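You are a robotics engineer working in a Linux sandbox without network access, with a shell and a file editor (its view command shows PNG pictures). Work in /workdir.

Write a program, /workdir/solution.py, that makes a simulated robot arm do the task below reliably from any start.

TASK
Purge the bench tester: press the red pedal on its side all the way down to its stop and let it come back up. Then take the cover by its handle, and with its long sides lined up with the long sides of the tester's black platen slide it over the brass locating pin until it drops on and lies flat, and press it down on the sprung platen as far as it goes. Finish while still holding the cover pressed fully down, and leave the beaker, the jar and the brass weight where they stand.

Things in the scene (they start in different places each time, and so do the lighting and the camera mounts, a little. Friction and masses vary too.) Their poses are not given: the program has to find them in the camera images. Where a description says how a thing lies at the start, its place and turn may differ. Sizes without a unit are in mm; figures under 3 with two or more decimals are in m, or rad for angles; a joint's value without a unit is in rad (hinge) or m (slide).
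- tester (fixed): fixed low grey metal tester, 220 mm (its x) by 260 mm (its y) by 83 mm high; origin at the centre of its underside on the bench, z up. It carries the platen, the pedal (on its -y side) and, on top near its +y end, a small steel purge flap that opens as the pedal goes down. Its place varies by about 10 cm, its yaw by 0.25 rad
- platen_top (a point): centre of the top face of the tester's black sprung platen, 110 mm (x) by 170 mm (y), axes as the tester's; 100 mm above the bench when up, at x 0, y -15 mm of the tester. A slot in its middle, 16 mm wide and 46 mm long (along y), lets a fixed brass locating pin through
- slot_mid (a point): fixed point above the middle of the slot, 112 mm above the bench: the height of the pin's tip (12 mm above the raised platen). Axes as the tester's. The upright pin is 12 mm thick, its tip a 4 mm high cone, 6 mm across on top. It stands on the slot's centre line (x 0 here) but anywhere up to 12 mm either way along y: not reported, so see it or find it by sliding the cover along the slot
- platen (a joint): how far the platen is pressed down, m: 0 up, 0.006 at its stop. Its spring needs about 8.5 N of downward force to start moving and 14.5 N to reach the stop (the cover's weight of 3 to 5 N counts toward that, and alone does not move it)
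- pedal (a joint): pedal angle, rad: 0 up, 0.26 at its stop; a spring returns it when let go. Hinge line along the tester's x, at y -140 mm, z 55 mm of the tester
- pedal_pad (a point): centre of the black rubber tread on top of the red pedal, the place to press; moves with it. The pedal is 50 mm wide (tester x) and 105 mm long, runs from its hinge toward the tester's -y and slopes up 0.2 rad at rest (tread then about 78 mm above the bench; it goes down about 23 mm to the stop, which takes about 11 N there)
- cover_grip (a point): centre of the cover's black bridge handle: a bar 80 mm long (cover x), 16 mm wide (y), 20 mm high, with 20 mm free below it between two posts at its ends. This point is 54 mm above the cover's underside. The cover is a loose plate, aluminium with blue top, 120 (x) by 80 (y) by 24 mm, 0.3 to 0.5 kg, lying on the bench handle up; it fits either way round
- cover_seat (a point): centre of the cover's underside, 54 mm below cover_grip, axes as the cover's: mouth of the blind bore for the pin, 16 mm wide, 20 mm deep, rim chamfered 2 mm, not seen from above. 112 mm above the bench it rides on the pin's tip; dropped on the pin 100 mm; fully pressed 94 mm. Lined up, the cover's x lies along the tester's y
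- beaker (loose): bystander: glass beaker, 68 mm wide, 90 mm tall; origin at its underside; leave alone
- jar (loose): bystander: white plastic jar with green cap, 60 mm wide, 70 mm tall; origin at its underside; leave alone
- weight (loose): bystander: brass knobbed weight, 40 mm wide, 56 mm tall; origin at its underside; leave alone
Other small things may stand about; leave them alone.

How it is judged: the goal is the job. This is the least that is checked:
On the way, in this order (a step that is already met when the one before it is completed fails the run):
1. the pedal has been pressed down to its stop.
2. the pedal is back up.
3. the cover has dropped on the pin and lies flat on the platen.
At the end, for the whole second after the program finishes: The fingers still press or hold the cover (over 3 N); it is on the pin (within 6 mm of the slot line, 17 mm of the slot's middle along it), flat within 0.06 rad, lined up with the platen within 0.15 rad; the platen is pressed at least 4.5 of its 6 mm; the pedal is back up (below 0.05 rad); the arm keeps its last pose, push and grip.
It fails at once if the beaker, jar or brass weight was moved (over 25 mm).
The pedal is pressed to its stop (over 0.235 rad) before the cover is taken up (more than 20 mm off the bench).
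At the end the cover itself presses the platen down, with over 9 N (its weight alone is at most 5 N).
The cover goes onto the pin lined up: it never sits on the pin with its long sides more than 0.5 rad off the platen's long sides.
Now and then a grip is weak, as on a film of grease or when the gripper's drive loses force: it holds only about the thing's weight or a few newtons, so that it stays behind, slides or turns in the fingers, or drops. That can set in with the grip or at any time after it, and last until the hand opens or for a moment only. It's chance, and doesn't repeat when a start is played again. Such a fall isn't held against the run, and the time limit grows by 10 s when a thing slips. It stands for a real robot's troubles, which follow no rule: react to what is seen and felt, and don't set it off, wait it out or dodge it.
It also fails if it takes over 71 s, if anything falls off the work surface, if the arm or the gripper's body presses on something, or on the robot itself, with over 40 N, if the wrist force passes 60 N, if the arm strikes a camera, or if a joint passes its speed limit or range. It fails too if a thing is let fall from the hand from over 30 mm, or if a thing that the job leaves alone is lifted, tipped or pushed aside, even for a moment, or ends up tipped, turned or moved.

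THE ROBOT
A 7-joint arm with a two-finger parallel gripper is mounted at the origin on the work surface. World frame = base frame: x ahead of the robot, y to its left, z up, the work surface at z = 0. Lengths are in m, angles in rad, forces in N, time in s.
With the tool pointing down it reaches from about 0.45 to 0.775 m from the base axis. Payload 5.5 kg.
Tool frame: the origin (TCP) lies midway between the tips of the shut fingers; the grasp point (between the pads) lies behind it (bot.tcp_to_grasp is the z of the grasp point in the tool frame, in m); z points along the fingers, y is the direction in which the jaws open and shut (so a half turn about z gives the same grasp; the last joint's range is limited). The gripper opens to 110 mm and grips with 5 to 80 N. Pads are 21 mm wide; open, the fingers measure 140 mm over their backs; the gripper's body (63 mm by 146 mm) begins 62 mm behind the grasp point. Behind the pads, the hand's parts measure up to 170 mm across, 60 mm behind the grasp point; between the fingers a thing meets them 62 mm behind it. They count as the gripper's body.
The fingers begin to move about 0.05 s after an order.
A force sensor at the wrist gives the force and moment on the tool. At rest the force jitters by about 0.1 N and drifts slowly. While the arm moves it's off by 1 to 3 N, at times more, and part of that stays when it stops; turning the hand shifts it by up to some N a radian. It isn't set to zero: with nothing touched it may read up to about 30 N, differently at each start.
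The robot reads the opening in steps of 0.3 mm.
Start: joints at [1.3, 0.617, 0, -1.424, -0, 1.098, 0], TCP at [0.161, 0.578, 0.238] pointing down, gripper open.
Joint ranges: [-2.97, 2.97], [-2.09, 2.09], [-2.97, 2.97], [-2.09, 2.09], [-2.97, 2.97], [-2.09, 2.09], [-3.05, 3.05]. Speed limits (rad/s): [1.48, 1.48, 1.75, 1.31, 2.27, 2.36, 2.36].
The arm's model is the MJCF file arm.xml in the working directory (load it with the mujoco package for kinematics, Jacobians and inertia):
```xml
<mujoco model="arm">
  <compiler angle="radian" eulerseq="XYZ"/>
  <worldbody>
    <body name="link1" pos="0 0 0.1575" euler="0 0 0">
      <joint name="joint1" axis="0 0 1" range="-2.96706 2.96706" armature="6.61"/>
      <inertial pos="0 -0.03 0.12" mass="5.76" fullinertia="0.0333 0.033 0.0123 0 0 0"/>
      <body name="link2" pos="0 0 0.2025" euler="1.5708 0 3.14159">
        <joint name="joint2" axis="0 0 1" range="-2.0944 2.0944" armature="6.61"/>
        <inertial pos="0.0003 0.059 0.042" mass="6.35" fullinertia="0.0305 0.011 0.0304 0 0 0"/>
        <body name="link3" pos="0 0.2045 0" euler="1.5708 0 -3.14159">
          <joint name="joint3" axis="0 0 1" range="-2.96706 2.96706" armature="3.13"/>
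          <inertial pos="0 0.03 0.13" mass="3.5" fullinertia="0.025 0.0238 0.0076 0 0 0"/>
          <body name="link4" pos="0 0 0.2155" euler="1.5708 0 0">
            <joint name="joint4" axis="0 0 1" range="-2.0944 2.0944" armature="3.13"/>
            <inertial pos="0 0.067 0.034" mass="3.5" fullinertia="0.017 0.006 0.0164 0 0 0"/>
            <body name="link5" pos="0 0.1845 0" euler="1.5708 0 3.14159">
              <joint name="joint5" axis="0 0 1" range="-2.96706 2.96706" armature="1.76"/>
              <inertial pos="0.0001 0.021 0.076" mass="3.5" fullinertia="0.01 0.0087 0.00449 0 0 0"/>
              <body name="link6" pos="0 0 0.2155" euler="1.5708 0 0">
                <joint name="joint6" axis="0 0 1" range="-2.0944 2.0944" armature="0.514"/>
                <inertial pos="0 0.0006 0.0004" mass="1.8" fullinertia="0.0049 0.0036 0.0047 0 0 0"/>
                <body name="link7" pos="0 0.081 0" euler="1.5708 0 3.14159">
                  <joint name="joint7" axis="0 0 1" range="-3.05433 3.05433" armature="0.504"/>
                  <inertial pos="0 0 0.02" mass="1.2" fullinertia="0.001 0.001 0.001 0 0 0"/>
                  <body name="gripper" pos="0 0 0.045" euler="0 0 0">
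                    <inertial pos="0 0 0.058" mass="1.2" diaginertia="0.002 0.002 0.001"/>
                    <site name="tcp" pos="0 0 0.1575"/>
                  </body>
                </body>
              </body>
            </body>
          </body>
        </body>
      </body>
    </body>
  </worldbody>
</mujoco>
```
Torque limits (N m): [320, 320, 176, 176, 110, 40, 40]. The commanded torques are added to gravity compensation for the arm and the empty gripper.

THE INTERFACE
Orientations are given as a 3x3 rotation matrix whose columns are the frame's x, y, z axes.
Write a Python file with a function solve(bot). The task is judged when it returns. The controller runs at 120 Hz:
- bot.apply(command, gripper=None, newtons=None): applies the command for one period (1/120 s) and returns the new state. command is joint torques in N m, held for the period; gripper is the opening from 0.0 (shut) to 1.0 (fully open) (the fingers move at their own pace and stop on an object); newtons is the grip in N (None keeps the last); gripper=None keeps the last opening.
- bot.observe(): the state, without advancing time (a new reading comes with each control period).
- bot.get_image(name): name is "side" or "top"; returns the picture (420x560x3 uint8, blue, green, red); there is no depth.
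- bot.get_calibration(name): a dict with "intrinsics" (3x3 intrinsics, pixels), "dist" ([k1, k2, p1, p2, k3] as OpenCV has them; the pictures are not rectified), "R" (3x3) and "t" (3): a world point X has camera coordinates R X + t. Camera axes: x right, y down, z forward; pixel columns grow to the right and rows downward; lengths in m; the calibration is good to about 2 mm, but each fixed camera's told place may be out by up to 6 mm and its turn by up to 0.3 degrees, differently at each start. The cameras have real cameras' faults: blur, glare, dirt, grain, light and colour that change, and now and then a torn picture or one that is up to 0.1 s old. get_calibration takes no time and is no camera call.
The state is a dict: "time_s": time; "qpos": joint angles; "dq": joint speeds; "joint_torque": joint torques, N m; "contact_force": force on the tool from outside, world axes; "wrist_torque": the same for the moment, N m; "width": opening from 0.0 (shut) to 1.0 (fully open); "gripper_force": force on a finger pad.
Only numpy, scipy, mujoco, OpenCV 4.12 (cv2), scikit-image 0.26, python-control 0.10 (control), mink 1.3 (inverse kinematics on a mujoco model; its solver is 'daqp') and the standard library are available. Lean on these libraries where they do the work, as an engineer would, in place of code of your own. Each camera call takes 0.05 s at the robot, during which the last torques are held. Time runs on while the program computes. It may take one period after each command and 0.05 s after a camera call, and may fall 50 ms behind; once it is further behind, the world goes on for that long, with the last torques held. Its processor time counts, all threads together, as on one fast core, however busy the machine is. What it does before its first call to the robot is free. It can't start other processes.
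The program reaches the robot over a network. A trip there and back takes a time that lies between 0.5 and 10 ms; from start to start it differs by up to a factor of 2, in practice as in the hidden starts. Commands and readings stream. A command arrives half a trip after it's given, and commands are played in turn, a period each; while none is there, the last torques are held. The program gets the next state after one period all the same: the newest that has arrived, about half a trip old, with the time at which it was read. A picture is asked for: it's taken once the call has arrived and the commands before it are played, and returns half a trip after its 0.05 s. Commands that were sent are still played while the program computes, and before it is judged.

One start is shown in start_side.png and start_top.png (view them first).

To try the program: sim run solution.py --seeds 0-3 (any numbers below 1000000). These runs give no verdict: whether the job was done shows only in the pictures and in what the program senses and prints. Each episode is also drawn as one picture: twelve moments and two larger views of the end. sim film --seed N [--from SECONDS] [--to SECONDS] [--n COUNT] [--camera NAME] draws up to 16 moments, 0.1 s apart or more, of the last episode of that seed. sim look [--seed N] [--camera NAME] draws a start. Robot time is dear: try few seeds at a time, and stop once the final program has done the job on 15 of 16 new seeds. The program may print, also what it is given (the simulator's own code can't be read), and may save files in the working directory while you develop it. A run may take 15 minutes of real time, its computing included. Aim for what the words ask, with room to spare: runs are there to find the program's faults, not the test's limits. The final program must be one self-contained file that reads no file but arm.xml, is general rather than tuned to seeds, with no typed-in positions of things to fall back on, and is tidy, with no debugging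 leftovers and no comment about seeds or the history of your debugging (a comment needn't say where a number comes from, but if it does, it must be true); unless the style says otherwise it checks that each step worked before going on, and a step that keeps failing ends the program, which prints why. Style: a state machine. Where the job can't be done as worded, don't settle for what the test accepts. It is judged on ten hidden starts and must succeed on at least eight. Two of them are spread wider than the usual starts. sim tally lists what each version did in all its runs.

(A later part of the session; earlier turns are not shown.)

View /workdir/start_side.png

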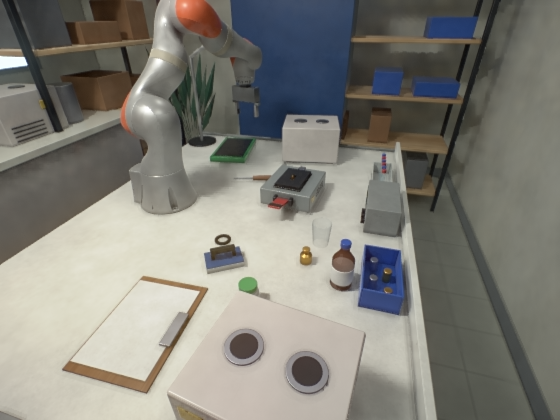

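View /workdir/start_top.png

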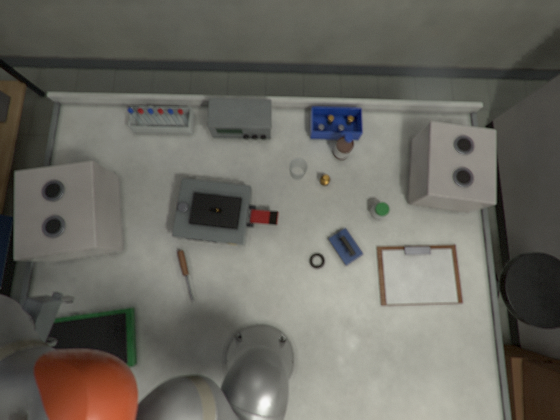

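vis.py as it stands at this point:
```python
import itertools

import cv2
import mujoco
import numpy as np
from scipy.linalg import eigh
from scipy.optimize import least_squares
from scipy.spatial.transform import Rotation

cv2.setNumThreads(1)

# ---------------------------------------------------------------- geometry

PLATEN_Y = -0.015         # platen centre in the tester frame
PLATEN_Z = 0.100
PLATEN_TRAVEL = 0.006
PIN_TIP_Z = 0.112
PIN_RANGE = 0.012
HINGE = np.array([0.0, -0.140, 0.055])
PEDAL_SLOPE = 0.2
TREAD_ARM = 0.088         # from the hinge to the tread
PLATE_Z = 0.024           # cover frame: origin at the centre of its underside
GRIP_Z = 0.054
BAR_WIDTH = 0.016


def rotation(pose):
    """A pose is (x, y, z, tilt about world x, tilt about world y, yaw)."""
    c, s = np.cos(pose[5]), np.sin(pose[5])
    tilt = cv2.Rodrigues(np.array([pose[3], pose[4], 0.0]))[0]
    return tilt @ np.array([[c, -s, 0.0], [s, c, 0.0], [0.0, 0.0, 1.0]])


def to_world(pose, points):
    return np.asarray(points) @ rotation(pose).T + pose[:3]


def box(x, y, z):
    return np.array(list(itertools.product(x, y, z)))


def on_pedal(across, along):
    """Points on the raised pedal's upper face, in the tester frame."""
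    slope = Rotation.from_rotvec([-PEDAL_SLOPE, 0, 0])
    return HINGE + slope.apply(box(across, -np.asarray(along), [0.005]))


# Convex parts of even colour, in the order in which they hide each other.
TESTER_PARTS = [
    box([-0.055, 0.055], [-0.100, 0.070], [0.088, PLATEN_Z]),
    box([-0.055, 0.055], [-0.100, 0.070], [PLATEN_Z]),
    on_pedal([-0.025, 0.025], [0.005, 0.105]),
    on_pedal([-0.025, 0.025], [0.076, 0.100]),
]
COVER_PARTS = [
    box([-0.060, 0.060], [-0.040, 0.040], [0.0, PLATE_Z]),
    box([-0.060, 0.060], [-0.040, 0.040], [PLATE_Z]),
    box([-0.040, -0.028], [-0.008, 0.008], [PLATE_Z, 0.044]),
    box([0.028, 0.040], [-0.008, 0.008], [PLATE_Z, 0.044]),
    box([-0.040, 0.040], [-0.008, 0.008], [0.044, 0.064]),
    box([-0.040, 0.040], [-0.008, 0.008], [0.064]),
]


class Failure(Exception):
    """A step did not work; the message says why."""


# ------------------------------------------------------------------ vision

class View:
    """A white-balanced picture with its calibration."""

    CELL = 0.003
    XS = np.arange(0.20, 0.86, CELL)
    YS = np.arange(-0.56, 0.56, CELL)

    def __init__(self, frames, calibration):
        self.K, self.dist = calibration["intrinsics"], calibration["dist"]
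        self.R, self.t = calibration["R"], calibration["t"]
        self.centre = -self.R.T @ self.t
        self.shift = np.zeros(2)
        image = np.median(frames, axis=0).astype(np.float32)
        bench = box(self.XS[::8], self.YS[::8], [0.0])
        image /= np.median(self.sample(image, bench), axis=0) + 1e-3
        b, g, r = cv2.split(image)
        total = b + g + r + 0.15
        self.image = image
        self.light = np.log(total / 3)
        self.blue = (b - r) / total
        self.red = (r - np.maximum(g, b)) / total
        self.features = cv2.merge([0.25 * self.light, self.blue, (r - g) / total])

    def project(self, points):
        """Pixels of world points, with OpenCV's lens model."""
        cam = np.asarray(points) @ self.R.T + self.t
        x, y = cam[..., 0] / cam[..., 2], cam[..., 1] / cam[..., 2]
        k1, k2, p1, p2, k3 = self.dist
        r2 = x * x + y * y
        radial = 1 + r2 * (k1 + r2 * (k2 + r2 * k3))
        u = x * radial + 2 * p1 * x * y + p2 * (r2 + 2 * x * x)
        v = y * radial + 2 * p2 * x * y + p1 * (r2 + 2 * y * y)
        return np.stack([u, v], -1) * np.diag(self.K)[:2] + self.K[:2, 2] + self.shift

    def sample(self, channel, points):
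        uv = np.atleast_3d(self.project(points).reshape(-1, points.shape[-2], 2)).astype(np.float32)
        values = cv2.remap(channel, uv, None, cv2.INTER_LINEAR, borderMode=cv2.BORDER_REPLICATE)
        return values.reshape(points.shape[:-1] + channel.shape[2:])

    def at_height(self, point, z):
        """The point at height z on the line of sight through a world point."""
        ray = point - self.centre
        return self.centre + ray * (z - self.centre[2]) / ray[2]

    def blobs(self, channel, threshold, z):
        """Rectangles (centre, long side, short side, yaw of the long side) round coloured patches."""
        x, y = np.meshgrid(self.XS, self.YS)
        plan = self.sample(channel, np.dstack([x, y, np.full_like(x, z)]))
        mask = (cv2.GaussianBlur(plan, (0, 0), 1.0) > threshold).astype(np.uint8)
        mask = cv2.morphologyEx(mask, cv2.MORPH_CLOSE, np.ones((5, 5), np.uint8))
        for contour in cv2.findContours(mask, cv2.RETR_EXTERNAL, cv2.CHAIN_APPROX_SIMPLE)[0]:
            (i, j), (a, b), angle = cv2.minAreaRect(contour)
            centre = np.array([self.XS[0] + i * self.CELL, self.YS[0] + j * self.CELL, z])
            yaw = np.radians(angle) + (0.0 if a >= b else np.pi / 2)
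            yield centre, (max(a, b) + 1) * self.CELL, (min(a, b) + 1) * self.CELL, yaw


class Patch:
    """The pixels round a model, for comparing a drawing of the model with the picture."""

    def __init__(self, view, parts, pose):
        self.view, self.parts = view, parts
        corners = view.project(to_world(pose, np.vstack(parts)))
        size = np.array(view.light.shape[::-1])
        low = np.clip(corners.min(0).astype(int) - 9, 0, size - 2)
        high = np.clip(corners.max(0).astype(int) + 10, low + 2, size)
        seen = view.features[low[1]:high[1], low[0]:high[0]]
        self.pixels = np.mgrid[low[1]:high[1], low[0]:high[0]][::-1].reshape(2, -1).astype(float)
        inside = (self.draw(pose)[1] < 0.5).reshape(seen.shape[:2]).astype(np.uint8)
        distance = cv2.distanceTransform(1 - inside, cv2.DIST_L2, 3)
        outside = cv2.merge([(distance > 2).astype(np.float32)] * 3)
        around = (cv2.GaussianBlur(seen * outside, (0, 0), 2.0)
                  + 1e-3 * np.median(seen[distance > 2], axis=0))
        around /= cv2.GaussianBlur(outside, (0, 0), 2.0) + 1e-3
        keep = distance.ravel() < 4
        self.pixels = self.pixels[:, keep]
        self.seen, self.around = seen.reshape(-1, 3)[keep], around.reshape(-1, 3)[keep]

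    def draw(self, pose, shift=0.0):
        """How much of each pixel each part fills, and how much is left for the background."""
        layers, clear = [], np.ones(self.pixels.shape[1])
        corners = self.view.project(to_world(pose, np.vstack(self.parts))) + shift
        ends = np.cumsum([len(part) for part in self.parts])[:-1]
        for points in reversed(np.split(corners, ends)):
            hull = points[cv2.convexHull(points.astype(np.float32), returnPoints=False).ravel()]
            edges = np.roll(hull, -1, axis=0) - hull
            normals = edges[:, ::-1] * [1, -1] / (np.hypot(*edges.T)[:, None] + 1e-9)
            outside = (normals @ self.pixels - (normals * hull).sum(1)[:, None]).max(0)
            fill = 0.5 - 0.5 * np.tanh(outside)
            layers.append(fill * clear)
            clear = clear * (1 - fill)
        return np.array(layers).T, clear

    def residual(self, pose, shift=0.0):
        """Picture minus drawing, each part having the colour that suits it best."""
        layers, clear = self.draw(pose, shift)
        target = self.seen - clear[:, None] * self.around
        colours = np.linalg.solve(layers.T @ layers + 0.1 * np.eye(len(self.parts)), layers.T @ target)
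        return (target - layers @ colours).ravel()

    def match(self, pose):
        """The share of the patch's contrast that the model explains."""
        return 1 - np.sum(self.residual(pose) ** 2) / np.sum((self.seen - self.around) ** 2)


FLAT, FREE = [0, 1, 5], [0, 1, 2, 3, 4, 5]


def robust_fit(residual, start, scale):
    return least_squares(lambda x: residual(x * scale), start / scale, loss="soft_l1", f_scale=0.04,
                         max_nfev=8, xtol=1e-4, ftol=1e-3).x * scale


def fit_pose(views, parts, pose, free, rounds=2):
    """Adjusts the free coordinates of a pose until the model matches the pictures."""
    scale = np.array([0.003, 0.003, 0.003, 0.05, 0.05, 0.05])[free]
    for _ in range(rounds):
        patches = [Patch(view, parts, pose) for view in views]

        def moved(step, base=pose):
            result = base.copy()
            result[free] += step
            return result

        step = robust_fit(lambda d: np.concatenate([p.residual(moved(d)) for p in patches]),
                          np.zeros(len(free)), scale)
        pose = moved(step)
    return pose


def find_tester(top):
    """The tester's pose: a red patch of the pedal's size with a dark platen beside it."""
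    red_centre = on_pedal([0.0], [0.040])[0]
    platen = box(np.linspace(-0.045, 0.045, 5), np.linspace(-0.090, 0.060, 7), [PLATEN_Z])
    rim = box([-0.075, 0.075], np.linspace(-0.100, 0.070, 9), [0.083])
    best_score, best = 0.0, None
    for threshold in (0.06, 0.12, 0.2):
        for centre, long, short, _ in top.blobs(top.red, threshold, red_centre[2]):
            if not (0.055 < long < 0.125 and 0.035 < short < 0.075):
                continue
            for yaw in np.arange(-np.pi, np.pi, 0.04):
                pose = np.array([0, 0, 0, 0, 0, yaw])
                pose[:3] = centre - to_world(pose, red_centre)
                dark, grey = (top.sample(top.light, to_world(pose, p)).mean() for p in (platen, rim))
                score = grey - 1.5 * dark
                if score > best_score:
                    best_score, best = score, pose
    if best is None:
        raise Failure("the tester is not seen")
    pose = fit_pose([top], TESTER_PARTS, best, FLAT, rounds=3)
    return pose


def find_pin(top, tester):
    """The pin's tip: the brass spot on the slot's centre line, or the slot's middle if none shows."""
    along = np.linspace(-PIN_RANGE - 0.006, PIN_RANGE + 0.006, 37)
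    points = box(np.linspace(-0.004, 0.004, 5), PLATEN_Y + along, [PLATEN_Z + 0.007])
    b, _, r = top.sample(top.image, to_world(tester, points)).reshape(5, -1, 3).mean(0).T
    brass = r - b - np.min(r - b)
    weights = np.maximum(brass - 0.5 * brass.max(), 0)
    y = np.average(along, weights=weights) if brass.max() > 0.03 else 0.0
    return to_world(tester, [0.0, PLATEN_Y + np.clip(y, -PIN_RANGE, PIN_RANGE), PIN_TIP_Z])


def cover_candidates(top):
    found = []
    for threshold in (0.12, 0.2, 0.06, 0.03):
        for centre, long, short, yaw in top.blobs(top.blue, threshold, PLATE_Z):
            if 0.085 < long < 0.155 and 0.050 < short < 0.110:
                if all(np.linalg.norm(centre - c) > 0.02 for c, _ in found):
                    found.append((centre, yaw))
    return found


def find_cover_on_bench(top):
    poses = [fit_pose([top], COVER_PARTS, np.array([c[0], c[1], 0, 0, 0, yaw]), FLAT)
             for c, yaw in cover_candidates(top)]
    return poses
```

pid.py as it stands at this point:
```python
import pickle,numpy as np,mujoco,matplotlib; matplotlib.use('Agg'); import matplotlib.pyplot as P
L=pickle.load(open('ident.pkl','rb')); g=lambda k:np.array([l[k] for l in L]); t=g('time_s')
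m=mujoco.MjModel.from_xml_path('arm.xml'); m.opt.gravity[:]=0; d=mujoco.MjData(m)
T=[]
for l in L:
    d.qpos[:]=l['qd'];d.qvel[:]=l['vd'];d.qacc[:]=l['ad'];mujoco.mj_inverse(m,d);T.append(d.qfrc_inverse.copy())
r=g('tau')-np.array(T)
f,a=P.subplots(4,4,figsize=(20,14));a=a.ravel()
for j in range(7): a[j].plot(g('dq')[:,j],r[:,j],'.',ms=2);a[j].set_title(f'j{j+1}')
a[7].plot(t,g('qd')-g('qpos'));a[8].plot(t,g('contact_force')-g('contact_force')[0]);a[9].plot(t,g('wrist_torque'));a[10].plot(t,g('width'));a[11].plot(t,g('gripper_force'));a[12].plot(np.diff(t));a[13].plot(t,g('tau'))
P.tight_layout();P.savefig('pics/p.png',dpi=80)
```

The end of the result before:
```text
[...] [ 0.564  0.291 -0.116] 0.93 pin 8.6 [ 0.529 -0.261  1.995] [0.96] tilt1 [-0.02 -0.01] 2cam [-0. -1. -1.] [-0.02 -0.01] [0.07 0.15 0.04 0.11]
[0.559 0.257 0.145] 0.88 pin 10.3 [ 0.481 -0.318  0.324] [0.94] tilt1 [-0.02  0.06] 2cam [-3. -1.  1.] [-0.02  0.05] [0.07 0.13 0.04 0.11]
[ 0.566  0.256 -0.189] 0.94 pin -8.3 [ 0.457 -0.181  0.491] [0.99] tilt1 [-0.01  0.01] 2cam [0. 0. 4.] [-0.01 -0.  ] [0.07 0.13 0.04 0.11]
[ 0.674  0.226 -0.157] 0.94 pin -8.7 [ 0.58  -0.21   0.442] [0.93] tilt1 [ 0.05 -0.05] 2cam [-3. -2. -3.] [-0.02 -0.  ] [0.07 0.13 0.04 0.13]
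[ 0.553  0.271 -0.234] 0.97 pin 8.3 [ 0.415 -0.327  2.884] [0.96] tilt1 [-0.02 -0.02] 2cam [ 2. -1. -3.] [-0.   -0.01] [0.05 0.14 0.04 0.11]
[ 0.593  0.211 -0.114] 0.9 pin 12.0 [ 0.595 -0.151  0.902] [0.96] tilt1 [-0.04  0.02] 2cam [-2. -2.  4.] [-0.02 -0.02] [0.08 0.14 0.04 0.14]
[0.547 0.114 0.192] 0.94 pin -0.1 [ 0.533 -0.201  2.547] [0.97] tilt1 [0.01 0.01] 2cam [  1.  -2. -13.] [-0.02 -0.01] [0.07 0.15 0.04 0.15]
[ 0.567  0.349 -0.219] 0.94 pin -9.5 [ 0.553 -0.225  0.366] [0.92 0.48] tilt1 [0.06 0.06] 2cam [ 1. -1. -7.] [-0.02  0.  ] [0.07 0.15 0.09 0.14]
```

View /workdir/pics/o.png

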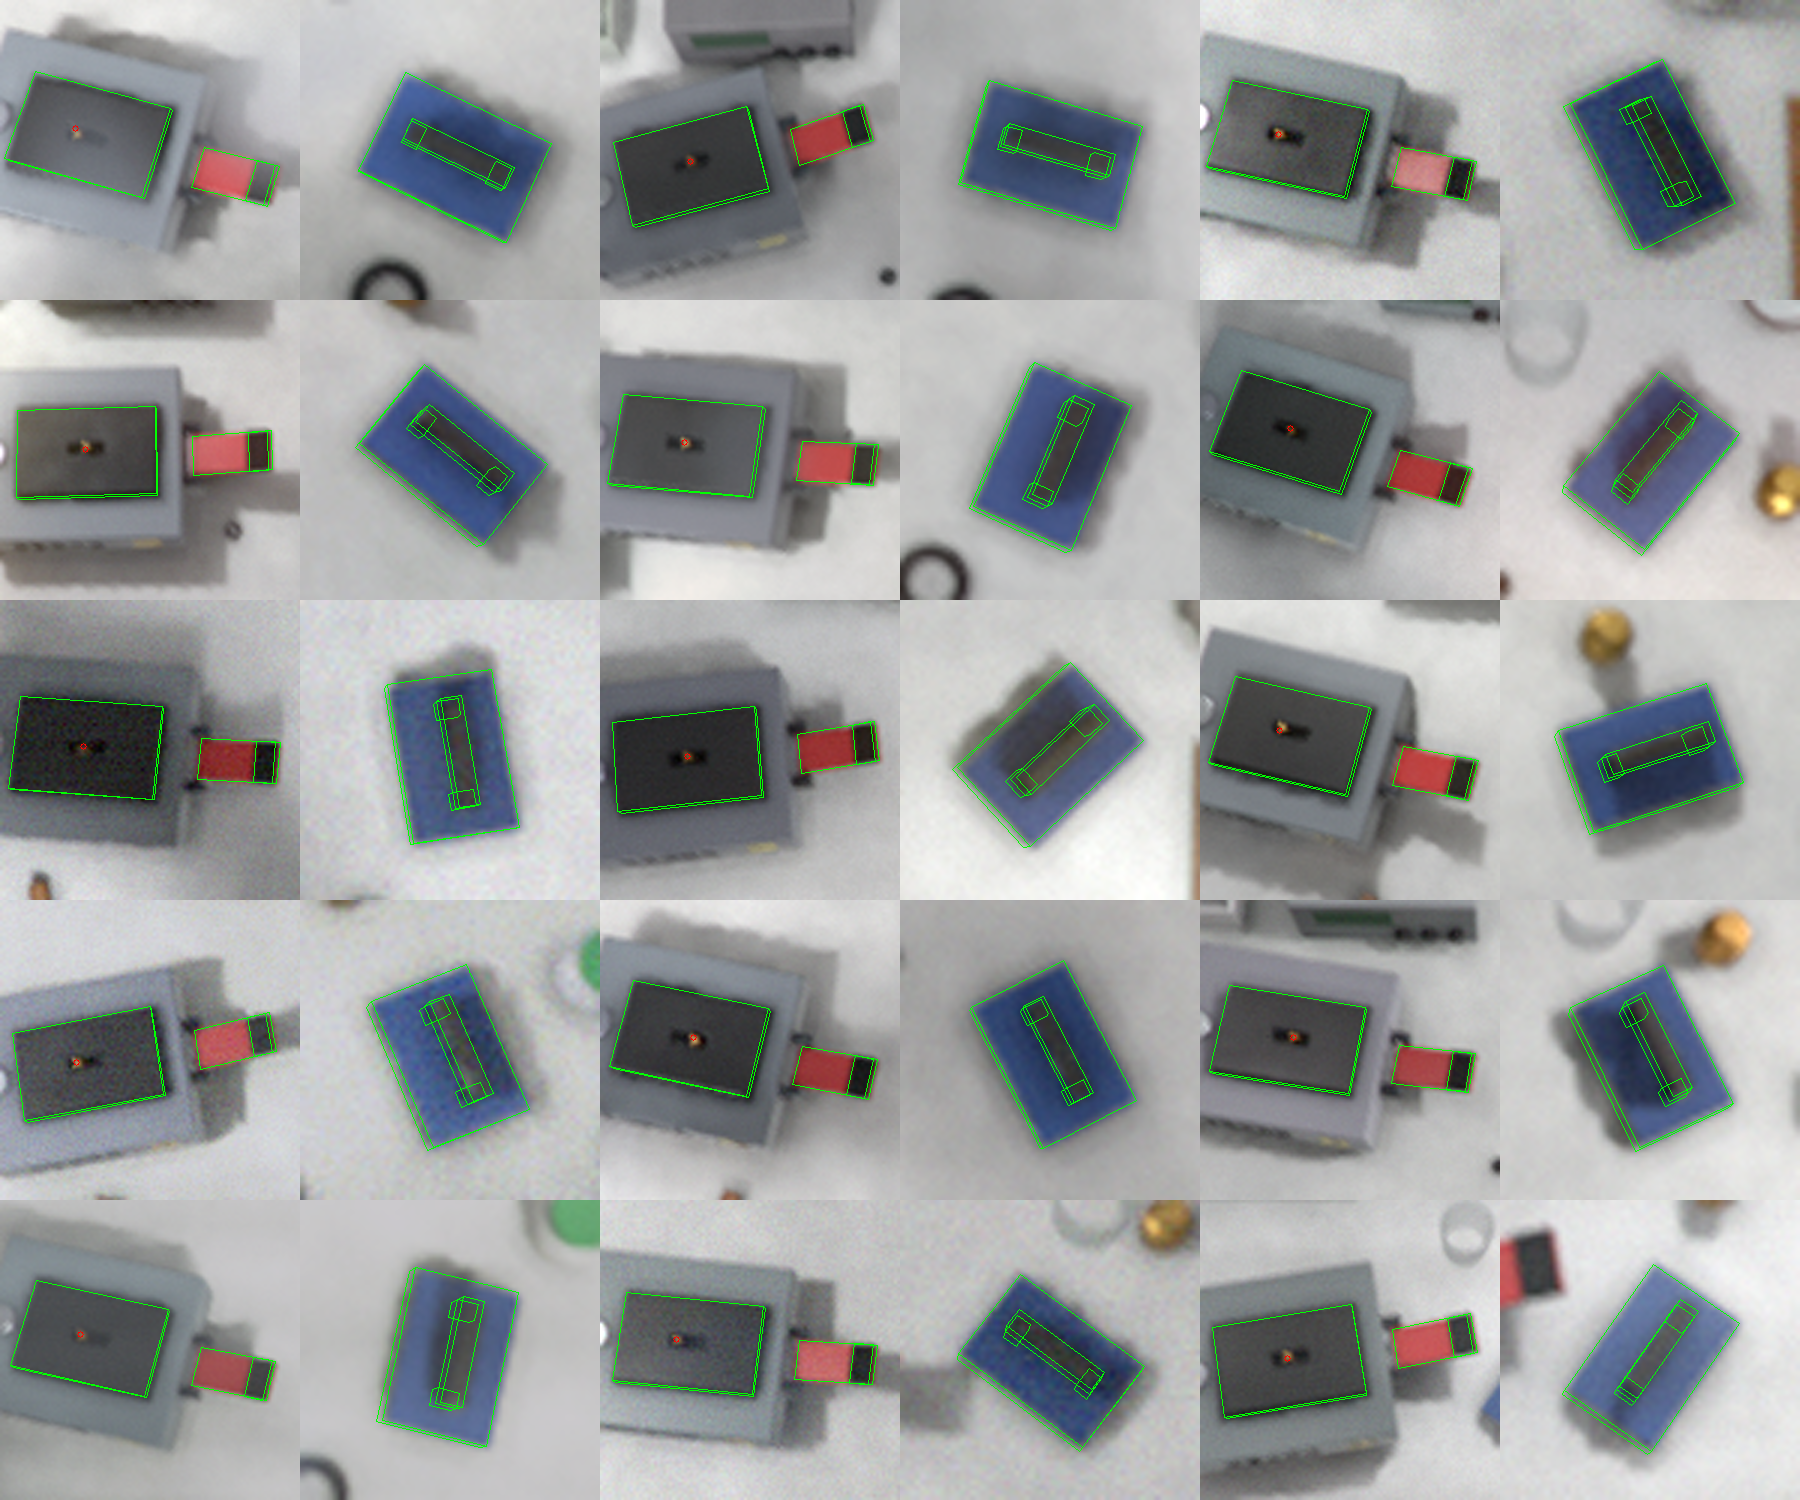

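```bash
cd /workdir; python - <<'E'
v=open('vis.py').read()
head='''"""Purge the bench tester with its pedal, then seat the cover on the pin and hold it pressed down.

The tester, the pin and the cover are found by fitting their known shapes to the pictures. The arm
runs under Cartesian impedance control, and every contact step is confirmed by force and travel.
"""
'''
v=v[:v.index('def find_cover_on_bench')]
v=v.replace('''    pose = fit_pose([top], TESTER_PARTS, best, FLAT, rounds=3)
    return pose
''','''    pose = fit_pose([top], TESTER_PARTS, best, FLAT, rounds=3)
    if Patch(top, TESTER_PARTS, pose).match(pose) < 0.6:
        raise Failure("what was taken for the tester does not match its shape")
    return pose
''').replace('''def cover_candidates(top):
''','''def cover_candidates(top):
    """Centre and yaw of every blue patch of about the cover's size."""
''').replace('''FLAT, FREE = [0, 1, 5], [0, 1, 2, 3, 4, 5]


''','').replace('''# ------------------------------------------------------------------ vision
''','''# ------------------------------------------------------------------ vision

FLAT, FREE = [0, 1, 5], [0, 1, 2, 3, 4, 5]   # the coordinates of a pose that a fit may change

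''')
rest='''def best_cover(views, poses):
    scores = [min(Patch(view, COVER_PARTS, pose).match(pose) for view in views) for pose in poses]
    if not poses or max(scores) < 0.6:
        raise Failure("the cover is not seen lying with its handle up")
    return poses[int(np.argmax(scores))]


def find_cover_on_bench(top):
    starts = [np.array([c[0], c[1], 0, 0, 0, yaw]) for c, yaw in cover_candidates(top)]
    return best_cover([top], [fit_pose([top], COVER_PARTS, start, FLAT) for start in starts])


def find_cover_anywhere(top, side):
    """The pose of a cover that may lie tilted or on the tester, from both cameras."""
    poses = []
    for centre, yaw in cover_candidates(top):
        starts = [np.r_[top.at_height(centre, z + PLATE_Z)[:2], z, 0, 0, yaw]
                  for z in np.arange(0.0, 0.12, 0.018)]
        starts.sort(key=lambda pose: -Patch(side, COVER_PARTS, pose).match(pose))
        poses += [fit_pose([top, side], COVER_PARTS, start, FREE, rounds=3) for start in starts[:3]]
    pose = best_cover([top, side], poses)
    if pose[2] < 0.012 and np.hypot(pose[3], pose[4]) < 0.08:
        pose = fit_pose([top], COVER_PARTS, pose * [1, 1, 0, 0, 0, 1], FLAT)
    return pose


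def image_shift(view, models):
    """The pixel shift that makes a view agree with (parts, pose) pairs found by the other camera."""
    shift = np.zeros(2)
    for _ in range(2):
        view.shift = shift
        patches = [(Patch(view, parts, pose), pose) for parts, pose in models]
        shift = shift + robust_fit(lambda d: np.concatenate([p.residual(pose, d) for p, pose in patches]),
                                   np.zeros(2), 1.0)
    return shift


# --------------------------------------------------------------------- arm

DT = 1 / 120
OPENING = 0.110
POINT_DOWN = np.diag([1.0, -1.0, -1.0])
JOINT_DAMPING = np.array([4.0, 3.7, 2.0, 1.9, 1.0, 0.45, 0.42])   # N m s/rad, measured in free motion
SHOULDER_Z, UPPER_ARM, FOREARM, WRIST_TO_TCP = 0.36, 0.42, 0.40, 0.2835
MIN_WRIST_RADIUS = 0.424   # any nearer and the elbow comes close to its limit
INNER_RADIUS = 0.44        # long moves swing in towards this radius, clear of what stands farther out

# Stiffness along x, y, z (N/m) and about them (N m/rad). An axis with none follows the contact.
STIFF = np.array([3000.0, 3000.0, 3000.0, 100.0, 100.0, 100.0])
PUSHING = np.array([1500.0, 1500.0, 0.0, 100.0, 100.0, 100.0])
SINKING = np.array([300.0, 300.0, 0.0, 100.0, 100.0, 100.0])
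BEDDING = np.array([300.0, 300.0, 0.0, 4.0, 4.0, 100.0])


def smooth_step(s):
    return s ** 3 * (10 - 15 * s + 6 * s * s)


def to_polar(pose):
    return np.r_[np.hypot(pose[0], pose[1]), np.arctan2(pose[1], pose[0]), pose[2:]]


def from_polar(rows):
    radius, angle = rows[:, 0], rows[:, 1]
    return np.column_stack([radius * np.cos(angle), radius * np.sin(angle), rows[:, 2:]])


class Arm:
    """Impedance control of the TCP, with the contact wrench estimated from the arm's dynamics."""

    def __init__(self, bot):
        self.model = mujoco.MjModel.from_xml_path("arm.xml")
        self.model.opt.gravity[:] = 0
        self.data = mujoco.MjData(self.model)
        self.bot = bot
        self.state = bot.observe()
        self.wrist_zero = self.state["contact_force"].copy()
        self.jacobian = np.zeros((6, 7))
        self.torque = np.zeros(7)
        self.wrench = np.zeros(6)
        self.opening, self.grip = OPENING, 20.0
        self.stiffness, self.push = STIFF, 0.0
        self.update_model()
        self.goal = np.r_[self.position, 0, 0, np.arctan2(self.frame[1, 0], self.frame[0, 0])]
        self.home = self.goal.copy()
        self.yaw_zero = self.goal[5] - self.state["qpos"][0] + self.state["qpos"][6]

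    @property
    def width(self):
        return self.state["width"] * OPENING

    def update_model(self):
        model, data = self.model, self.data
        data.qpos[:], data.qvel[:] = self.state["qpos"], self.state["dq"]
        mujoco.mj_forward(model, data)
        mujoco.mj_jacSite(model, data, self.jacobian[:3], self.jacobian[3:], 0)
        self.inverse_mass = np.zeros((7, 7))
        mujoco.mj_solveM(model, data, self.inverse_mass, np.eye(7))
        self.bias = data.qfrc_bias + JOINT_DAMPING * data.qvel
        self.inertia = np.linalg.inv(self.jacobian @ self.inverse_mass @ self.jacobian.T + 1e-4 * np.eye(6))
        self.position = data.site_xpos[0].copy()
        self.frame = data.site_xmat[0].reshape(3, 3) @ POINT_DOWN
        self.twist = self.jacobian @ data.qvel

    def step(self, velocity=np.zeros(6), acceleration=np.zeros(6)):
        """One control period towards self.goal, pushing down with self.push."""
        J, q, dq = self.jacobian, self.state["qpos"], self.state["dq"]
        turn = cv2.Rodrigues(rotation(self.goal) @ self.frame.T)[0].ravel()
        error = np.r_[self.goal[:3] - self.position, turn]
        squares, modes = eigh(np.diag(self.stiffness), self.inertia)
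        modes = self.inertia @ modes
        damping = modes * (1.6 * np.sqrt(np.clip(squares, 25.0, 500.0))) @ modes.T
        drift = np.zeros((6, 7))
        mujoco.mj_jacDot(self.model, self.data, drift[:3], drift[3:], self.position, self.model.site_bodyid[0])
        wrench = (self.stiffness * error + damping @ (velocity - self.twist)
                  + self.inertia @ (acceleration - drift @ dq))
        wrench[2] -= self.push
        elbow_up = -np.array([0, 0, 150, 0, 40, 0, 0]) * q - np.array([25, 25, 25, 25, 10, 4, 4]) * dq
        wrench -= self.inertia @ J @ self.inverse_mass @ elbow_up
        self.send(J.T @ wrench + elbow_up + self.bias)

    def send(self, torque):
        before, drive = self.state, self.torque - self.bias
        self.torque = torque
        self.state = self.bot.apply(torque, gripper=self.opening / OPENING, newtons=self.grip)
        self.update_model()
        elapsed = self.state["time_s"] - before["time_s"]
        if elapsed > 0:
            unexplained = (self.state["dq"] - before["dq"]) / elapsed - self.inverse_mass @ drive
            self.wrench += 0.15 * (self.inertia @ self.jacobian @ unexplained - self.wrench)
        if np.linalg.norm(self.state["contact_force"] - self.wrist_zero) > 45 and self.stiffness.any():
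            self.stiffen()
            raise Failure("the wrist force passed 45 N")

    def stiffen(self):
        """Stops pushing and holds the present place."""
        self.goal[:3] = self.position
        self.stiffness, self.push = STIFF, 0.0

    def wait(self, seconds):
        """Holds the goal and returns the mean contact wrench."""
        felt = []
        for _ in range(round(seconds / DT)):
            self.step()
            felt.append(self.wrench.copy())
        return np.mean(felt, axis=0)

    def bear_down(self, push, ramp):
        """Changes the downward push, waits until the hand is still, and returns its height."""
        for self.push in np.linspace(self.push, push, round(ramp / DT)):
            self.step()
        for _ in range(20):
            height = self.position[2]
            self.wait(0.15)
            if abs(self.position[2] - height) < 0.0002:
                break
        return self.position[2]

    def follow(self, poses, until=None):
        """Tracks one pose per period. Returns True if it stopped because until() came true."""
        velocities = np.gradient(poses, DT, axis=0)
        accelerations = np.gradient(velocities, DT, axis=0)
        for pose, velocity, acceleration in zip(poses, velocities, accelerations):
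            self.goal = pose.copy()
            self.step(velocity, acceleration)
            if until is not None and until():
                return True
        return False

    def creep(self, offset, speed, until=None):
        """A slow straight move at even speed."""
        count = max(3, round(np.linalg.norm(offset) / speed / DT))
        return self.follow(self.goal + np.linspace(0, 1, count)[:, None] * np.r_[offset, 0, 0, 0], until)

    def move(self, target, via=(), until=None):
        """A smooth free move on a Bezier curve in polar coordinates, well inside the speed limits."""
        knots = np.array([to_polar(self.goal), *via, to_polar(target)])

        def curve(count):
            s = smooth_step(np.linspace(0, 1, count))[:, None, None]
            points = knots[None]
            while points.shape[1] > 1:
                points = (1 - s) * points[:, :-1] + s * points[:, 1:]
            return points[:, 0]

        polar = curve(51)
        reach = polar[:, 0] ** 2 + (polar[:, 2] + WRIST_TO_TCP - SHOULDER_Z) ** 2
        elbow = np.arccos(np.clip((reach - UPPER_ARM ** 2 - FOREARM ** 2) / (2 * UPPER_ARM * FOREARM), -1, 1))
        if elbow.min() < 0.35:
            raise Failure("a target is out of reach")
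        joints = np.column_stack([polar[:, 1], elbow, polar[:, 1] - polar[:, 5], polar[:, 2:5]])
        by_speed = np.abs(np.diff(joints, axis=0) * 50 / [1.0, 0.9, 1.6, 0.3, 0.5, 0.5]).max()
        by_acceleration = np.abs(np.diff(from_polar(polar), 2, axis=0) * 50 ** 2 / [1, 1, 1, 3, 3, 6]).max()
        seconds = max(by_speed, np.sqrt(by_acceleration), 0.3)

        def watch():
            if np.linalg.norm(self.wrench[:3]) > 18:
                self.stiffen()
                raise Failure("the hand ran into something")
            return until is not None and until()

        return self.follow(from_polar(curve(round(seconds / DT))), watch)

    def swing(self, target, height, until=None):
        """A long move that first draws in towards the base, and turns the hand early."""
        start, end = to_polar(self.goal), to_polar(target)
        via = [np.r_[INNER_RADIUS, angle, height, end[3:]] for angle in (start[1], end[1])]
        return self.move(target, via, until)

    def rise_to(self, height, until=None):
        return self.move(np.r_[self.goal[:2], max(height, self.goal[2]), self.goal[3:]], until=until)

    def jaw_yaw(self, yaw, point):
        """Of the equal yaws half a turn apart, the one that the last joint reaches soonest."""
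        options = yaw + np.pi * np.arange(-3, 4)
        last_joint = np.arctan2(point[1], point[0]) + self.yaw_zero - options
        cost = np.abs(last_joint - self.state["qpos"][6]) + 10 * (np.abs(last_joint) > 2.6)
        return options[np.argmin(cost)]

    def look(self, name):
        """Takes a few pictures, with the empty hand left at rest under gravity compensation."""
        self.wait(0.3)
        self.send(np.zeros(7))
        return View([self.bot.get_image(name) for _ in range(5)], self.bot.get_calibration(name))


# --------------------------------------------------------------------- job

TRANSIT_Z = 0.29       # TCP height for moves to and from the start pose
HOVER_Z = 0.17         # TCP height for moves over the work area
CARRY_Z = 0.140        # height of the cover's underside while it is carried
PEDAL_FORCE = 18.0
SLIDE_LOAD = 6.0       # on the pin or platen, the cover's weight included; too little to move the platen
PRESS_LOAD = 24.0
GRIP_FORCE = 70.0
APPROACH_OPENING = 0.056
MAX_FAILURES = 4       # of one state


class Job:
    """The state machine. Each state does one step, checks it, and returns the next state."""

    def __init__(self, bot):
        self.arm = Arm(bot)
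        self.grasp_depth = -bot.tcp_to_grasp
        self.tester = self.pin = self.cover = self.side_shift = None
        self.pitch = 0.0            # of the hand against the held cover, about the jaw axis
        self.seat = np.zeros(3)     # the centre of the held cover's underside, in the hand's frame
        self.hanging = np.zeros(6)  # wrench of the cover hanging in the hand

    def run(self):
        after_failure = {self.survey: self.survey, self.find_cover: self.find_cover,
                         self.press_pedal: self.clear_pedal, self.release_pedal: self.clear_pedal,
                         self.clear_pedal: self.clear_pedal}
        failures = {}
        state = self.survey
        while state is not None:
            try:
                state = state()
            except Failure as reason:
                print(f"{self.arm.state['time_s']:.1f} s, {state.__name__}: {reason}")
                failures[state] = failures.get(state, 0) + 1
                if failures[state] >= MAX_FAILURES:
                    print(f"Giving up: {state.__name__} keeps failing.")
                    self.arm.stiffen()
                    self.arm.wait(0.5)
                    return
                state = after_failure.get(state, self.let_go)
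        print(f"Done at {self.arm.state['time_s']:.1f} s: the cover is on the pin and held pressed down.")

    # ---- helpers

    @property
    def weight(self):
        return -self.hanging[2]

    def seat_position(self):
        return self.arm.position + self.arm.frame @ self.seat

    def cover_lost(self):
        return self.arm.width < BAR_WIDTH - 0.005

    def check_held(self):
        if self.cover_lost():
            raise Failure("the cover slipped out of the fingers")

    def hand_pose(self, seat, yaw):
        """The hand's pose that has the held cover level, its underside's centre at seat."""
        pose = np.array([0, 0, 0, -self.pitch * np.sin(yaw), self.pitch * np.cos(yaw), yaw])
        pose[:3] = seat - rotation(pose) @ self.seat
        return pose

    def lined_up_yaw(self, point):
        return self.arm.jaw_yaw(self.tester[5] + np.pi / 2, point)

    def travel(self, target):
        """Takes the empty hand to a pose, going high if it starts or ends at the start pose."""
        arm = self.arm
        far = max(to_polar(arm.goal)[1], to_polar(target)[1]) > to_polar(arm.home)[1] - 0.3
        if far:
            arm.swing(target, TRANSIT_Z + 0.03)
        else:
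            arm.swing(target, max(arm.goal[2], target[2]) + 0.03)

    # ---- states

    def survey(self):
        top = self.arm.look("top")
        self.tester = find_tester(top)
        self.pin = find_pin(top, self.tester)
        self.cover = find_cover_on_bench(top)
        self.side_shift = image_shift(self.arm.look("side"),
                                      [(TESTER_PARTS, self.tester), (COVER_PARTS, self.cover)])
        return self.press_pedal

    def press_pedal(self):
        arm = self.arm
        tread = to_world(self.tester, on_pedal([0.0], [TREAD_ARM - 0.004])[0])
        pose = np.r_[tread[:2], HOVER_Z, 0, 0, self.lined_up_yaw(tread)]
        arm.opening = 0.0
        self.travel(pose)
        arm.move(np.r_[tread[:2], tread[2] + 0.014, pose[3:]])
        arm.wait(0.1)
        if not arm.creep([0, 0, -0.026], 0.02, until=lambda: arm.wrench[2] > 2.0):
            raise Failure("the pedal is not where it was seen")
        self.pedal_up_z = arm.position[2]
        if not arm.creep([0, 0, -0.040], 0.025, until=lambda: arm.wrench[2] > PEDAL_FORCE - 2):
            raise Failure("the pedal's stop was not felt")
        arm.stiffness, arm.push = PUSHING, arm.wrench[2]
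        at_stop = arm.bear_down(PEDAL_FORCE, 0.1)
        harder = arm.bear_down(PEDAL_FORCE + 6, 0.2)
        stroke = self.pedal_up_z - harder
        if stroke < 0.016 or at_stop - harder > 0.0015:
            raise Failure(f"the pedal is not at its stop after {stroke * 1e3:.0f} mm")
        return self.release_pedal

    def release_pedal(self):
        """Lets the pedal rise under the fingers; its spring must press on them all the way up."""
        arm = self.arm
        arm.bear_down(PEDAL_FORCE - 2, 0.15)
        arm.goal[2] = arm.position[2] - arm.push / STIFF[2]
        arm.stiffness, arm.push = STIFF, 0.0
        arm.creep([0, 0, self.pedal_up_z + 0.01 - arm.goal[2]], 0.035, until=lambda: arm.wrench[2] < 0.8)
        if arm.position[2] < self.pedal_up_z - 0.003:
            raise Failure("the pedal did not come back up")
        arm.rise_to(HOVER_Z)
        return self.grasp

    def clear_pedal(self):
        self.arm.stiffen()
        self.arm.rise_to(HOVER_Z)
        self.travel(self.arm.home)
        return self.survey

    def grasp(self):
        arm = self.arm
        grip = to_world(self.cover, [0, 0, GRIP_Z])
        pose = np.r_[grip, self.cover[3:5], arm.jaw_yaw(self.cover[5], grip)]
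        cover_up = rotation(pose)[:, 2]
        # Near the base the hand leans, so that the wrist stays far enough out.
        wrist = grip + (WRIST_TO_TCP - self.grasp_depth) * cover_up
        lean = max(0.0, MIN_WRIST_RADIUS - np.hypot(*wrist[:2])) / (WRIST_TO_TCP - self.grasp_depth)
        pose[3:5] += lean * np.array([-wrist[1], wrist[0]]) / np.hypot(*wrist[:2])
        frame = rotation(pose)
        pose[:3] -= self.grasp_depth * frame[:, 2]
        arm.opening, arm.grip = APPROACH_OPENING, 20.0
        above = pose + np.r_[frame[:, 2] * max(HOVER_Z - pose[2], 0.06), 0, 0, 0]
        self.travel(above)
        arm.move(pose + np.r_[0.030 * frame[:, 2], 0, 0, 0])
        if arm.creep(-0.030 * frame[:, 2], 0.05, until=lambda: arm.wrench[2] > 8):
            raise Failure("the fingers met something on the way down to the handle")
        for arm.opening in np.linspace(APPROACH_OPENING, 0.008, round(0.6 / DT)):
            arm.step()
        arm.opening, arm.grip = 0.0, GRIP_FORCE
        arm.wait(0.3)
        if abs(arm.width - BAR_WIDTH) > 0.004:
            raise Failure(f"the fingers closed to {arm.width * 1e3:.0f} mm, not on the handle")
        self.pitch = -np.arctan2(cover_up @ frame[:, 0], cover_up @ frame[:, 2])
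        self.seat = [0, 0, self.grasp_depth] - GRIP_Z * np.array([-np.sin(self.pitch), 0, np.cos(self.pitch)])
        return self.lift

    def lift(self):
        """Lifts the cover a little and weighs it; the weight's moment tells where the bar is held."""
        arm = self.arm
        arm.rise_to(arm.goal[2] + 0.022, self.cover_lost)
        arm.wait(0.2)
        self.hanging = arm.wait(0.3)
        self.check_held()
        if not 2.2 < self.weight < 6.0:
            raise Failure(f"the hand carries {self.weight:.1f} N, which is not the cover's weight")
        along = arm.frame[:, 0]
        lever = np.array([self.hanging[4], -self.hanging[3], 0]) / self.weight
        mass_centre = arm.frame @ self.seat * 0.6
        self.seat[0] += np.clip((lever - mass_centre * [1, 1, 0]) @ along, -0.02, 0.02)
        return self.carry

    def carry(self):
        arm = self.arm
        target = self.hand_pose(np.r_[self.pin[:2], CARRY_Z], self.lined_up_yaw(self.pin))
        arm.rise_to(target[2], self.cover_lost)
        self.check_held()
        if np.linalg.norm(target[:2] - arm.goal[:2]) > 0.15:
            arm.swing(target, target[2], self.cover_lost)
        else:
            arm.move(target, until=self.cover_lost)
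        self.check_held()
        return self.touch_down

    def touch_down(self):
        """Sets the cover on the pin's tip and finds the tip from the contact's force and moment."""
        arm = self.arm
        arm.wait(0.15)
        self.hanging = arm.wait(0.25)
        self.check_held()
        if self.weight < 2.2:
            raise Failure("the cover no longer hangs freely in the hand")
        if not arm.creep([0, 0, PLATEN_Z - 0.015 - CARRY_Z], 0.02,
                         until=lambda: arm.wrench[2] > 2.5 - self.weight or self.cover_lost()):
            raise Failure("the cover met neither pin nor platen")
        self.check_held()
        arm.stiffness, arm.push = PUSHING, SLIDE_LOAD - self.weight
        arm.bear_down(arm.push, 0.1)
        contact = arm.wait(0.25) - self.hanging
        self.check_held()
        seat = self.seat_position()
        if seat[2] < PLATEN_Z + 0.004:
            return self.press_cover
        force, moment, depth = contact[:3], contact[3:], seat[2] - arm.position[2]
        tip = arm.position[:2] + (depth * force[:2] + [-moment[1], moment[0]]) / max(force[2], 1.0)
        if np.linalg.norm(tip - seat[:2]) > 0.030:
            raise Failure("the cover touched down with an edge, so it has turned in the fingers")
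        self.pin[:2] = tip
        return self.slide

    def slide(self):
        """Slides the bore to the pin, and on in a widening spiral if the cover has not dropped."""
        arm = self.arm
        riding = arm.position[2]
        arm.goal[:2] = arm.position[:2]
        start = arm.goal.copy()

        def caught():
            blocked = np.linalg.norm(arm.wrench[:2]) > 10
            return arm.position[2] < riding - 0.004 or blocked or self.cover_lost()

        line = np.r_[self.pin[:2] - self.seat_position()[:2], 0]
        turned = np.sqrt(np.linspace(0, 1, round(6.0 / DT))) * 4 * np.pi
        spiral = np.zeros((len(turned), 6))
        spiral[:, :2] = 0.007 / (2 * np.pi) * turned[:, None] * np.column_stack([np.cos(turned), np.sin(turned)])
        pause = np.zeros((round(0.4 / DT), 6))
        if not (arm.creep(line, 0.015, caught) or arm.follow(arm.goal + pause, caught)
                or arm.follow(arm.goal + spiral[3:], caught)):
            raise Failure("the cover did not drop on the pin")
        self.check_held()
        return self.press_cover

    def press_cover(self):
        """Presses to the stop. Only a cover lying flat on the platen moves with its whole travel."""
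        arm = self.arm
        for _ in range(3):
            arm.goal[:2] = arm.position[:2]
            arm.stiffness = SINKING
            up = arm.bear_down(SLIDE_LOAD - self.weight, 0.4)
            axis = arm.frame[:, 2].copy()
            arm.goal[:5] = np.r_[arm.position, -axis[1], axis[0]]
            arm.stiffness = BEDDING
            arm.bear_down(PRESS_LOAD - self.weight, 0.7)
            load = arm.wait(0.2)[2] + self.weight
            stroke, rocked = up - arm.position[2], np.linalg.norm(arm.frame[:, 2] - axis)
            self.check_held()
            if abs(stroke - PLATEN_TRAVEL) < 0.0012 and rocked < 0.015 and load > PRESS_LOAD - 3:
                return None
            axis = arm.frame[:, 2]
            arm.goal[3:5] = -axis[1], axis[0]
        raise Failure(f"the cover went down {stroke * 1e3:.1f} mm and rocked {rocked:.2f} rad when pressed")

    def let_go(self):
        """Sets down the cover if it still hangs in the hand, opens, and clears the cameras' view."""
        arm = self.arm
        if arm.push > 0:
            arm.bear_down(1.0, 0.3)
        arm.stiffen()
        if arm.wait(0.4)[2] < -1.5 and not self.cover_lost():
            arm.creep([0, 0, 0.030 - arm.goal[2]], 0.03, until=lambda: arm.wrench[2] > 1.5 or self.cover_lost())
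        arm.opening = APPROACH_OPENING
        arm.wait(0.4)
        arm.move(arm.goal + np.r_[arm.frame[:, 2] * max(HOVER_Z - arm.goal[2], 0.05), 0, 0, 0])
        self.travel(arm.home)
        return self.find_cover

    def find_cover(self):
        top, side = self.arm.look("top"), self.arm.look("side")
        side.shift = self.side_shift
        self.cover = find_cover_anywhere(top, side)
        if np.hypot(self.cover[3], self.cover[4]) > 0.7:
            raise Failure("the cover lies too steeply to be taken by its handle")
        return self.grasp


def solve(bot):
    Job(bot).run()
'''
open('solution.py','w').write(head+v+rest)
E
cat > dev_tail.py <<'E'

# ======== development wrapper
import pickle as _pk, os as _os
class _Bot:
    def __init__(s,b): s.b=b; s.tcp_to_grasp=b.tcp_to_grasp; s.log=[]; s.imgs=[]; s.job=None; s.name=''; s.t0=0; s.hook=None; s.n={}
    def observe(s): return s.b.observe()
    def get_calibration(s,n): return s.b.get_calibration(n)
    def get_image(s,n):
        im=s.b.get_image(n); s.imgs.append((n,s.b.observe()['time_s'],im)); return im
    def apply(s,tau,gripper=None,newtons=None):
        a=s.job.arm
        if s.hook: gripper,newtons=s.hook(s,gripper,newtons)
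        st=s.b.apply(tau,gripper=gripper,newtons=newtons)
        s.log.append(dict(st,name=s.name,pos=a.position,goal=a.goal.copy(),wrench=a.wrench.copy(),frame=a.frame,tau=tau,push=a.push))
        return st
HOOK=None
def solve(bot):
    b=_Bot(bot); b.hook=HOOK
    def wrap(n):
        f=getattr(Job,n)
        def g(self):
            b.name=n; b.t0=self.arm.state['time_s']; b.n[n]=b.n.get(n,0)+1; pin=None if self.pin is None else self.pin.copy()
            r=f(self); t=self.arm.state['time_s']
            if n=='survey': print('tester',self.tester[FLAT].round(3),'cover',self.cover[FLAT].round(3),'shift',self.side_shift.round(1)); b.pin0=self.pin.copy()
            if n=='press_pedal': print(f'pedal up {self.pedal_up_z*1e3:.1f} stop {self.arm.position[2]*1e3:.1f}')
            if n=='lift': print(f'{t:.1f} weight {self.weight:.2f} seat',(self.seat*1e3).round(1),f'pitch {self.pitch:.2f} width {self.arm.width*1e3:.1f}')
            if n=='touch_down': print(f'{t:.1f} touch z {self.seat_position()[2]*1e3:.1f} felt pin-seen',((self.pin-b.pin0)*1e3).round(1)[:2])
            if n=='find_cover': print(f'{t:.1f} cover',self.cover.round(3))
            if n=='press_cover': print(f'{t:.1f} final seat z {self.seat_position()[2]*1e3:.1f} seat-seen',((self.seat_position()-b.pin0)*1e3).round(1)[:2],'seat-felt',((self.seat_position()-self.pin)*1e3).round(1)[:2],'tilt',self.arm.frame[:2,2].round(3), 'gf',round(self.arm.state['gripper_force'],1))
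            return r
        g.__name__=n; setattr(Job,n,g)
    for n in STATES: wrap(n)
    b.job=Job(b)
    try: b.job.run()
    finally:
        cal={c:bot.get_calibration(c) for c in('top','side')}
        key='%08d'%(int(abs(cal['top']['t'][0])*1e8)%10**8); print('log',key)
        _pk.dump(dict(log=b.log,imgs=b.imgs,cal=cal,tester=b.job.tester,shift=b.job.side_shift),open(f'logs/{key}.pkl','wb'))
STATES=['survey','press_pedal','release_pedal','clear_pedal','grasp','lift','carry','touch_down','slide','press_cover','let_go','find_cover']
E
cat > plot.py <<'E'
import sys,pickle,numpy as np,matplotlib; matplotlib.use('Agg'); import matplotlib.pyplot as P
L=pickle.load(open(f'logs/{sys.argv[1]}.pkl','rb'))['log']
if len(sys.argv)>2: L=[l for l in L if float(sys.argv[2])<l['time_s']<float(sys.argv[3])]
g=lambda k:np.array([l[k] for l in L]); t=g('time_s')
f,a=P.subplots(4,2,figsize=(22,14),sharex=True);a=a.ravel()
a[0].plot(t,g('pos')[:,2]*1e3);a[0].set_title('z');a[1].plot(t,(g('goal')[:,:2]-g('pos')[:,:2])*1e3);a[1].plot(t,g('frame')[:,:2,2]*100,'--');a[1].set_title('xy err, tilt*100')
a[2].plot(t,g('wrench')[:,:3]);a[2].set_title('obs F');a[3].plot(t,g('contact_force')-g('contact_force')[0]);a[3].set_title('sensor F')
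a[4].plot(t,g('wrench')[:,3:]);a[4].set_title('obs M');a[5].plot(t,g('width')*110);a[5].plot(t,g('gripper_force'));a[6].plot(t,g('qpos'));a[7].plot(t,g('dq'))
n=g('name')
for i in range(1,len(n)):
    if n[i]!=n[i-1]:
        for x in a: x.axvline(t[i],c='k',lw=.5)
        a[0].text(t[i],a[0].get_ylim()[1],n[i],rotation=90,va='top')
for x in a:x.grid()
P.tight_layout();P.savefig('pics/p.png',dpi=80)
E
mkdir -p logs; cat solution.py dev_tail.py > dev.py; sim run dev.py --seeds 0
```

```text
seed 0: ran (56.53 s, 1.96 s of it while the program computed)
  peaks (forces smoothed over 0.04 s; joint_speed as a share of its limit): {'wrist_N': 30.86, 'joint_speed': 0.66}
  printed:
    tester [ 0.552  0.291 -0.276] cover [ 0.403 -0.135  1.114] shift [-1.9  0.3]
    pedal up 78.4 stop 56.0
    14.5 weight 4.13 seat [  3.7   0.  -41.5] pitch -0.00 width 15.6
    19.9 touch z 111.7 felt pin-seen [-11.4  -2.7]
    21.9 s, press_cover: the wrist force passed 45 N
    26.5 cover [ 0.547  0.288  0.101  0.005 -0.013  1.315]
    32.4 weight 4.15 seat [  3.9   0.  -41.5] pitch -0.00 width 15.6
    36.0 touch z 101.2 felt pin-seen [-11.4  -2.7]
    39.4 s, press_cover: the wrist force passed 45 N
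    43.9 cover [ 5.470e-01  2.870e-01  1.000e-01 -1.000e-03 -1.700e-02  1.314e+00]
    49.6 weight 4.13 seat [  5.9   0.  -41.5] pitch -0.00 width 15.6
    53.2 touch z 101.0 felt pin-seen [-11.4  -2.7]
    54.8 final seat z 94.2 seat-seen [-11.6  -2.6] seat-felt [-0.3  0.1] tilt [-0.008 -0.   ] gf 69.9
    Done at 54.8 s: the cover is on the pin and held pressed down.
    log 06050877
seed 0 drawn, picture: /workdir/pics/film_18_0.png
1 run
```

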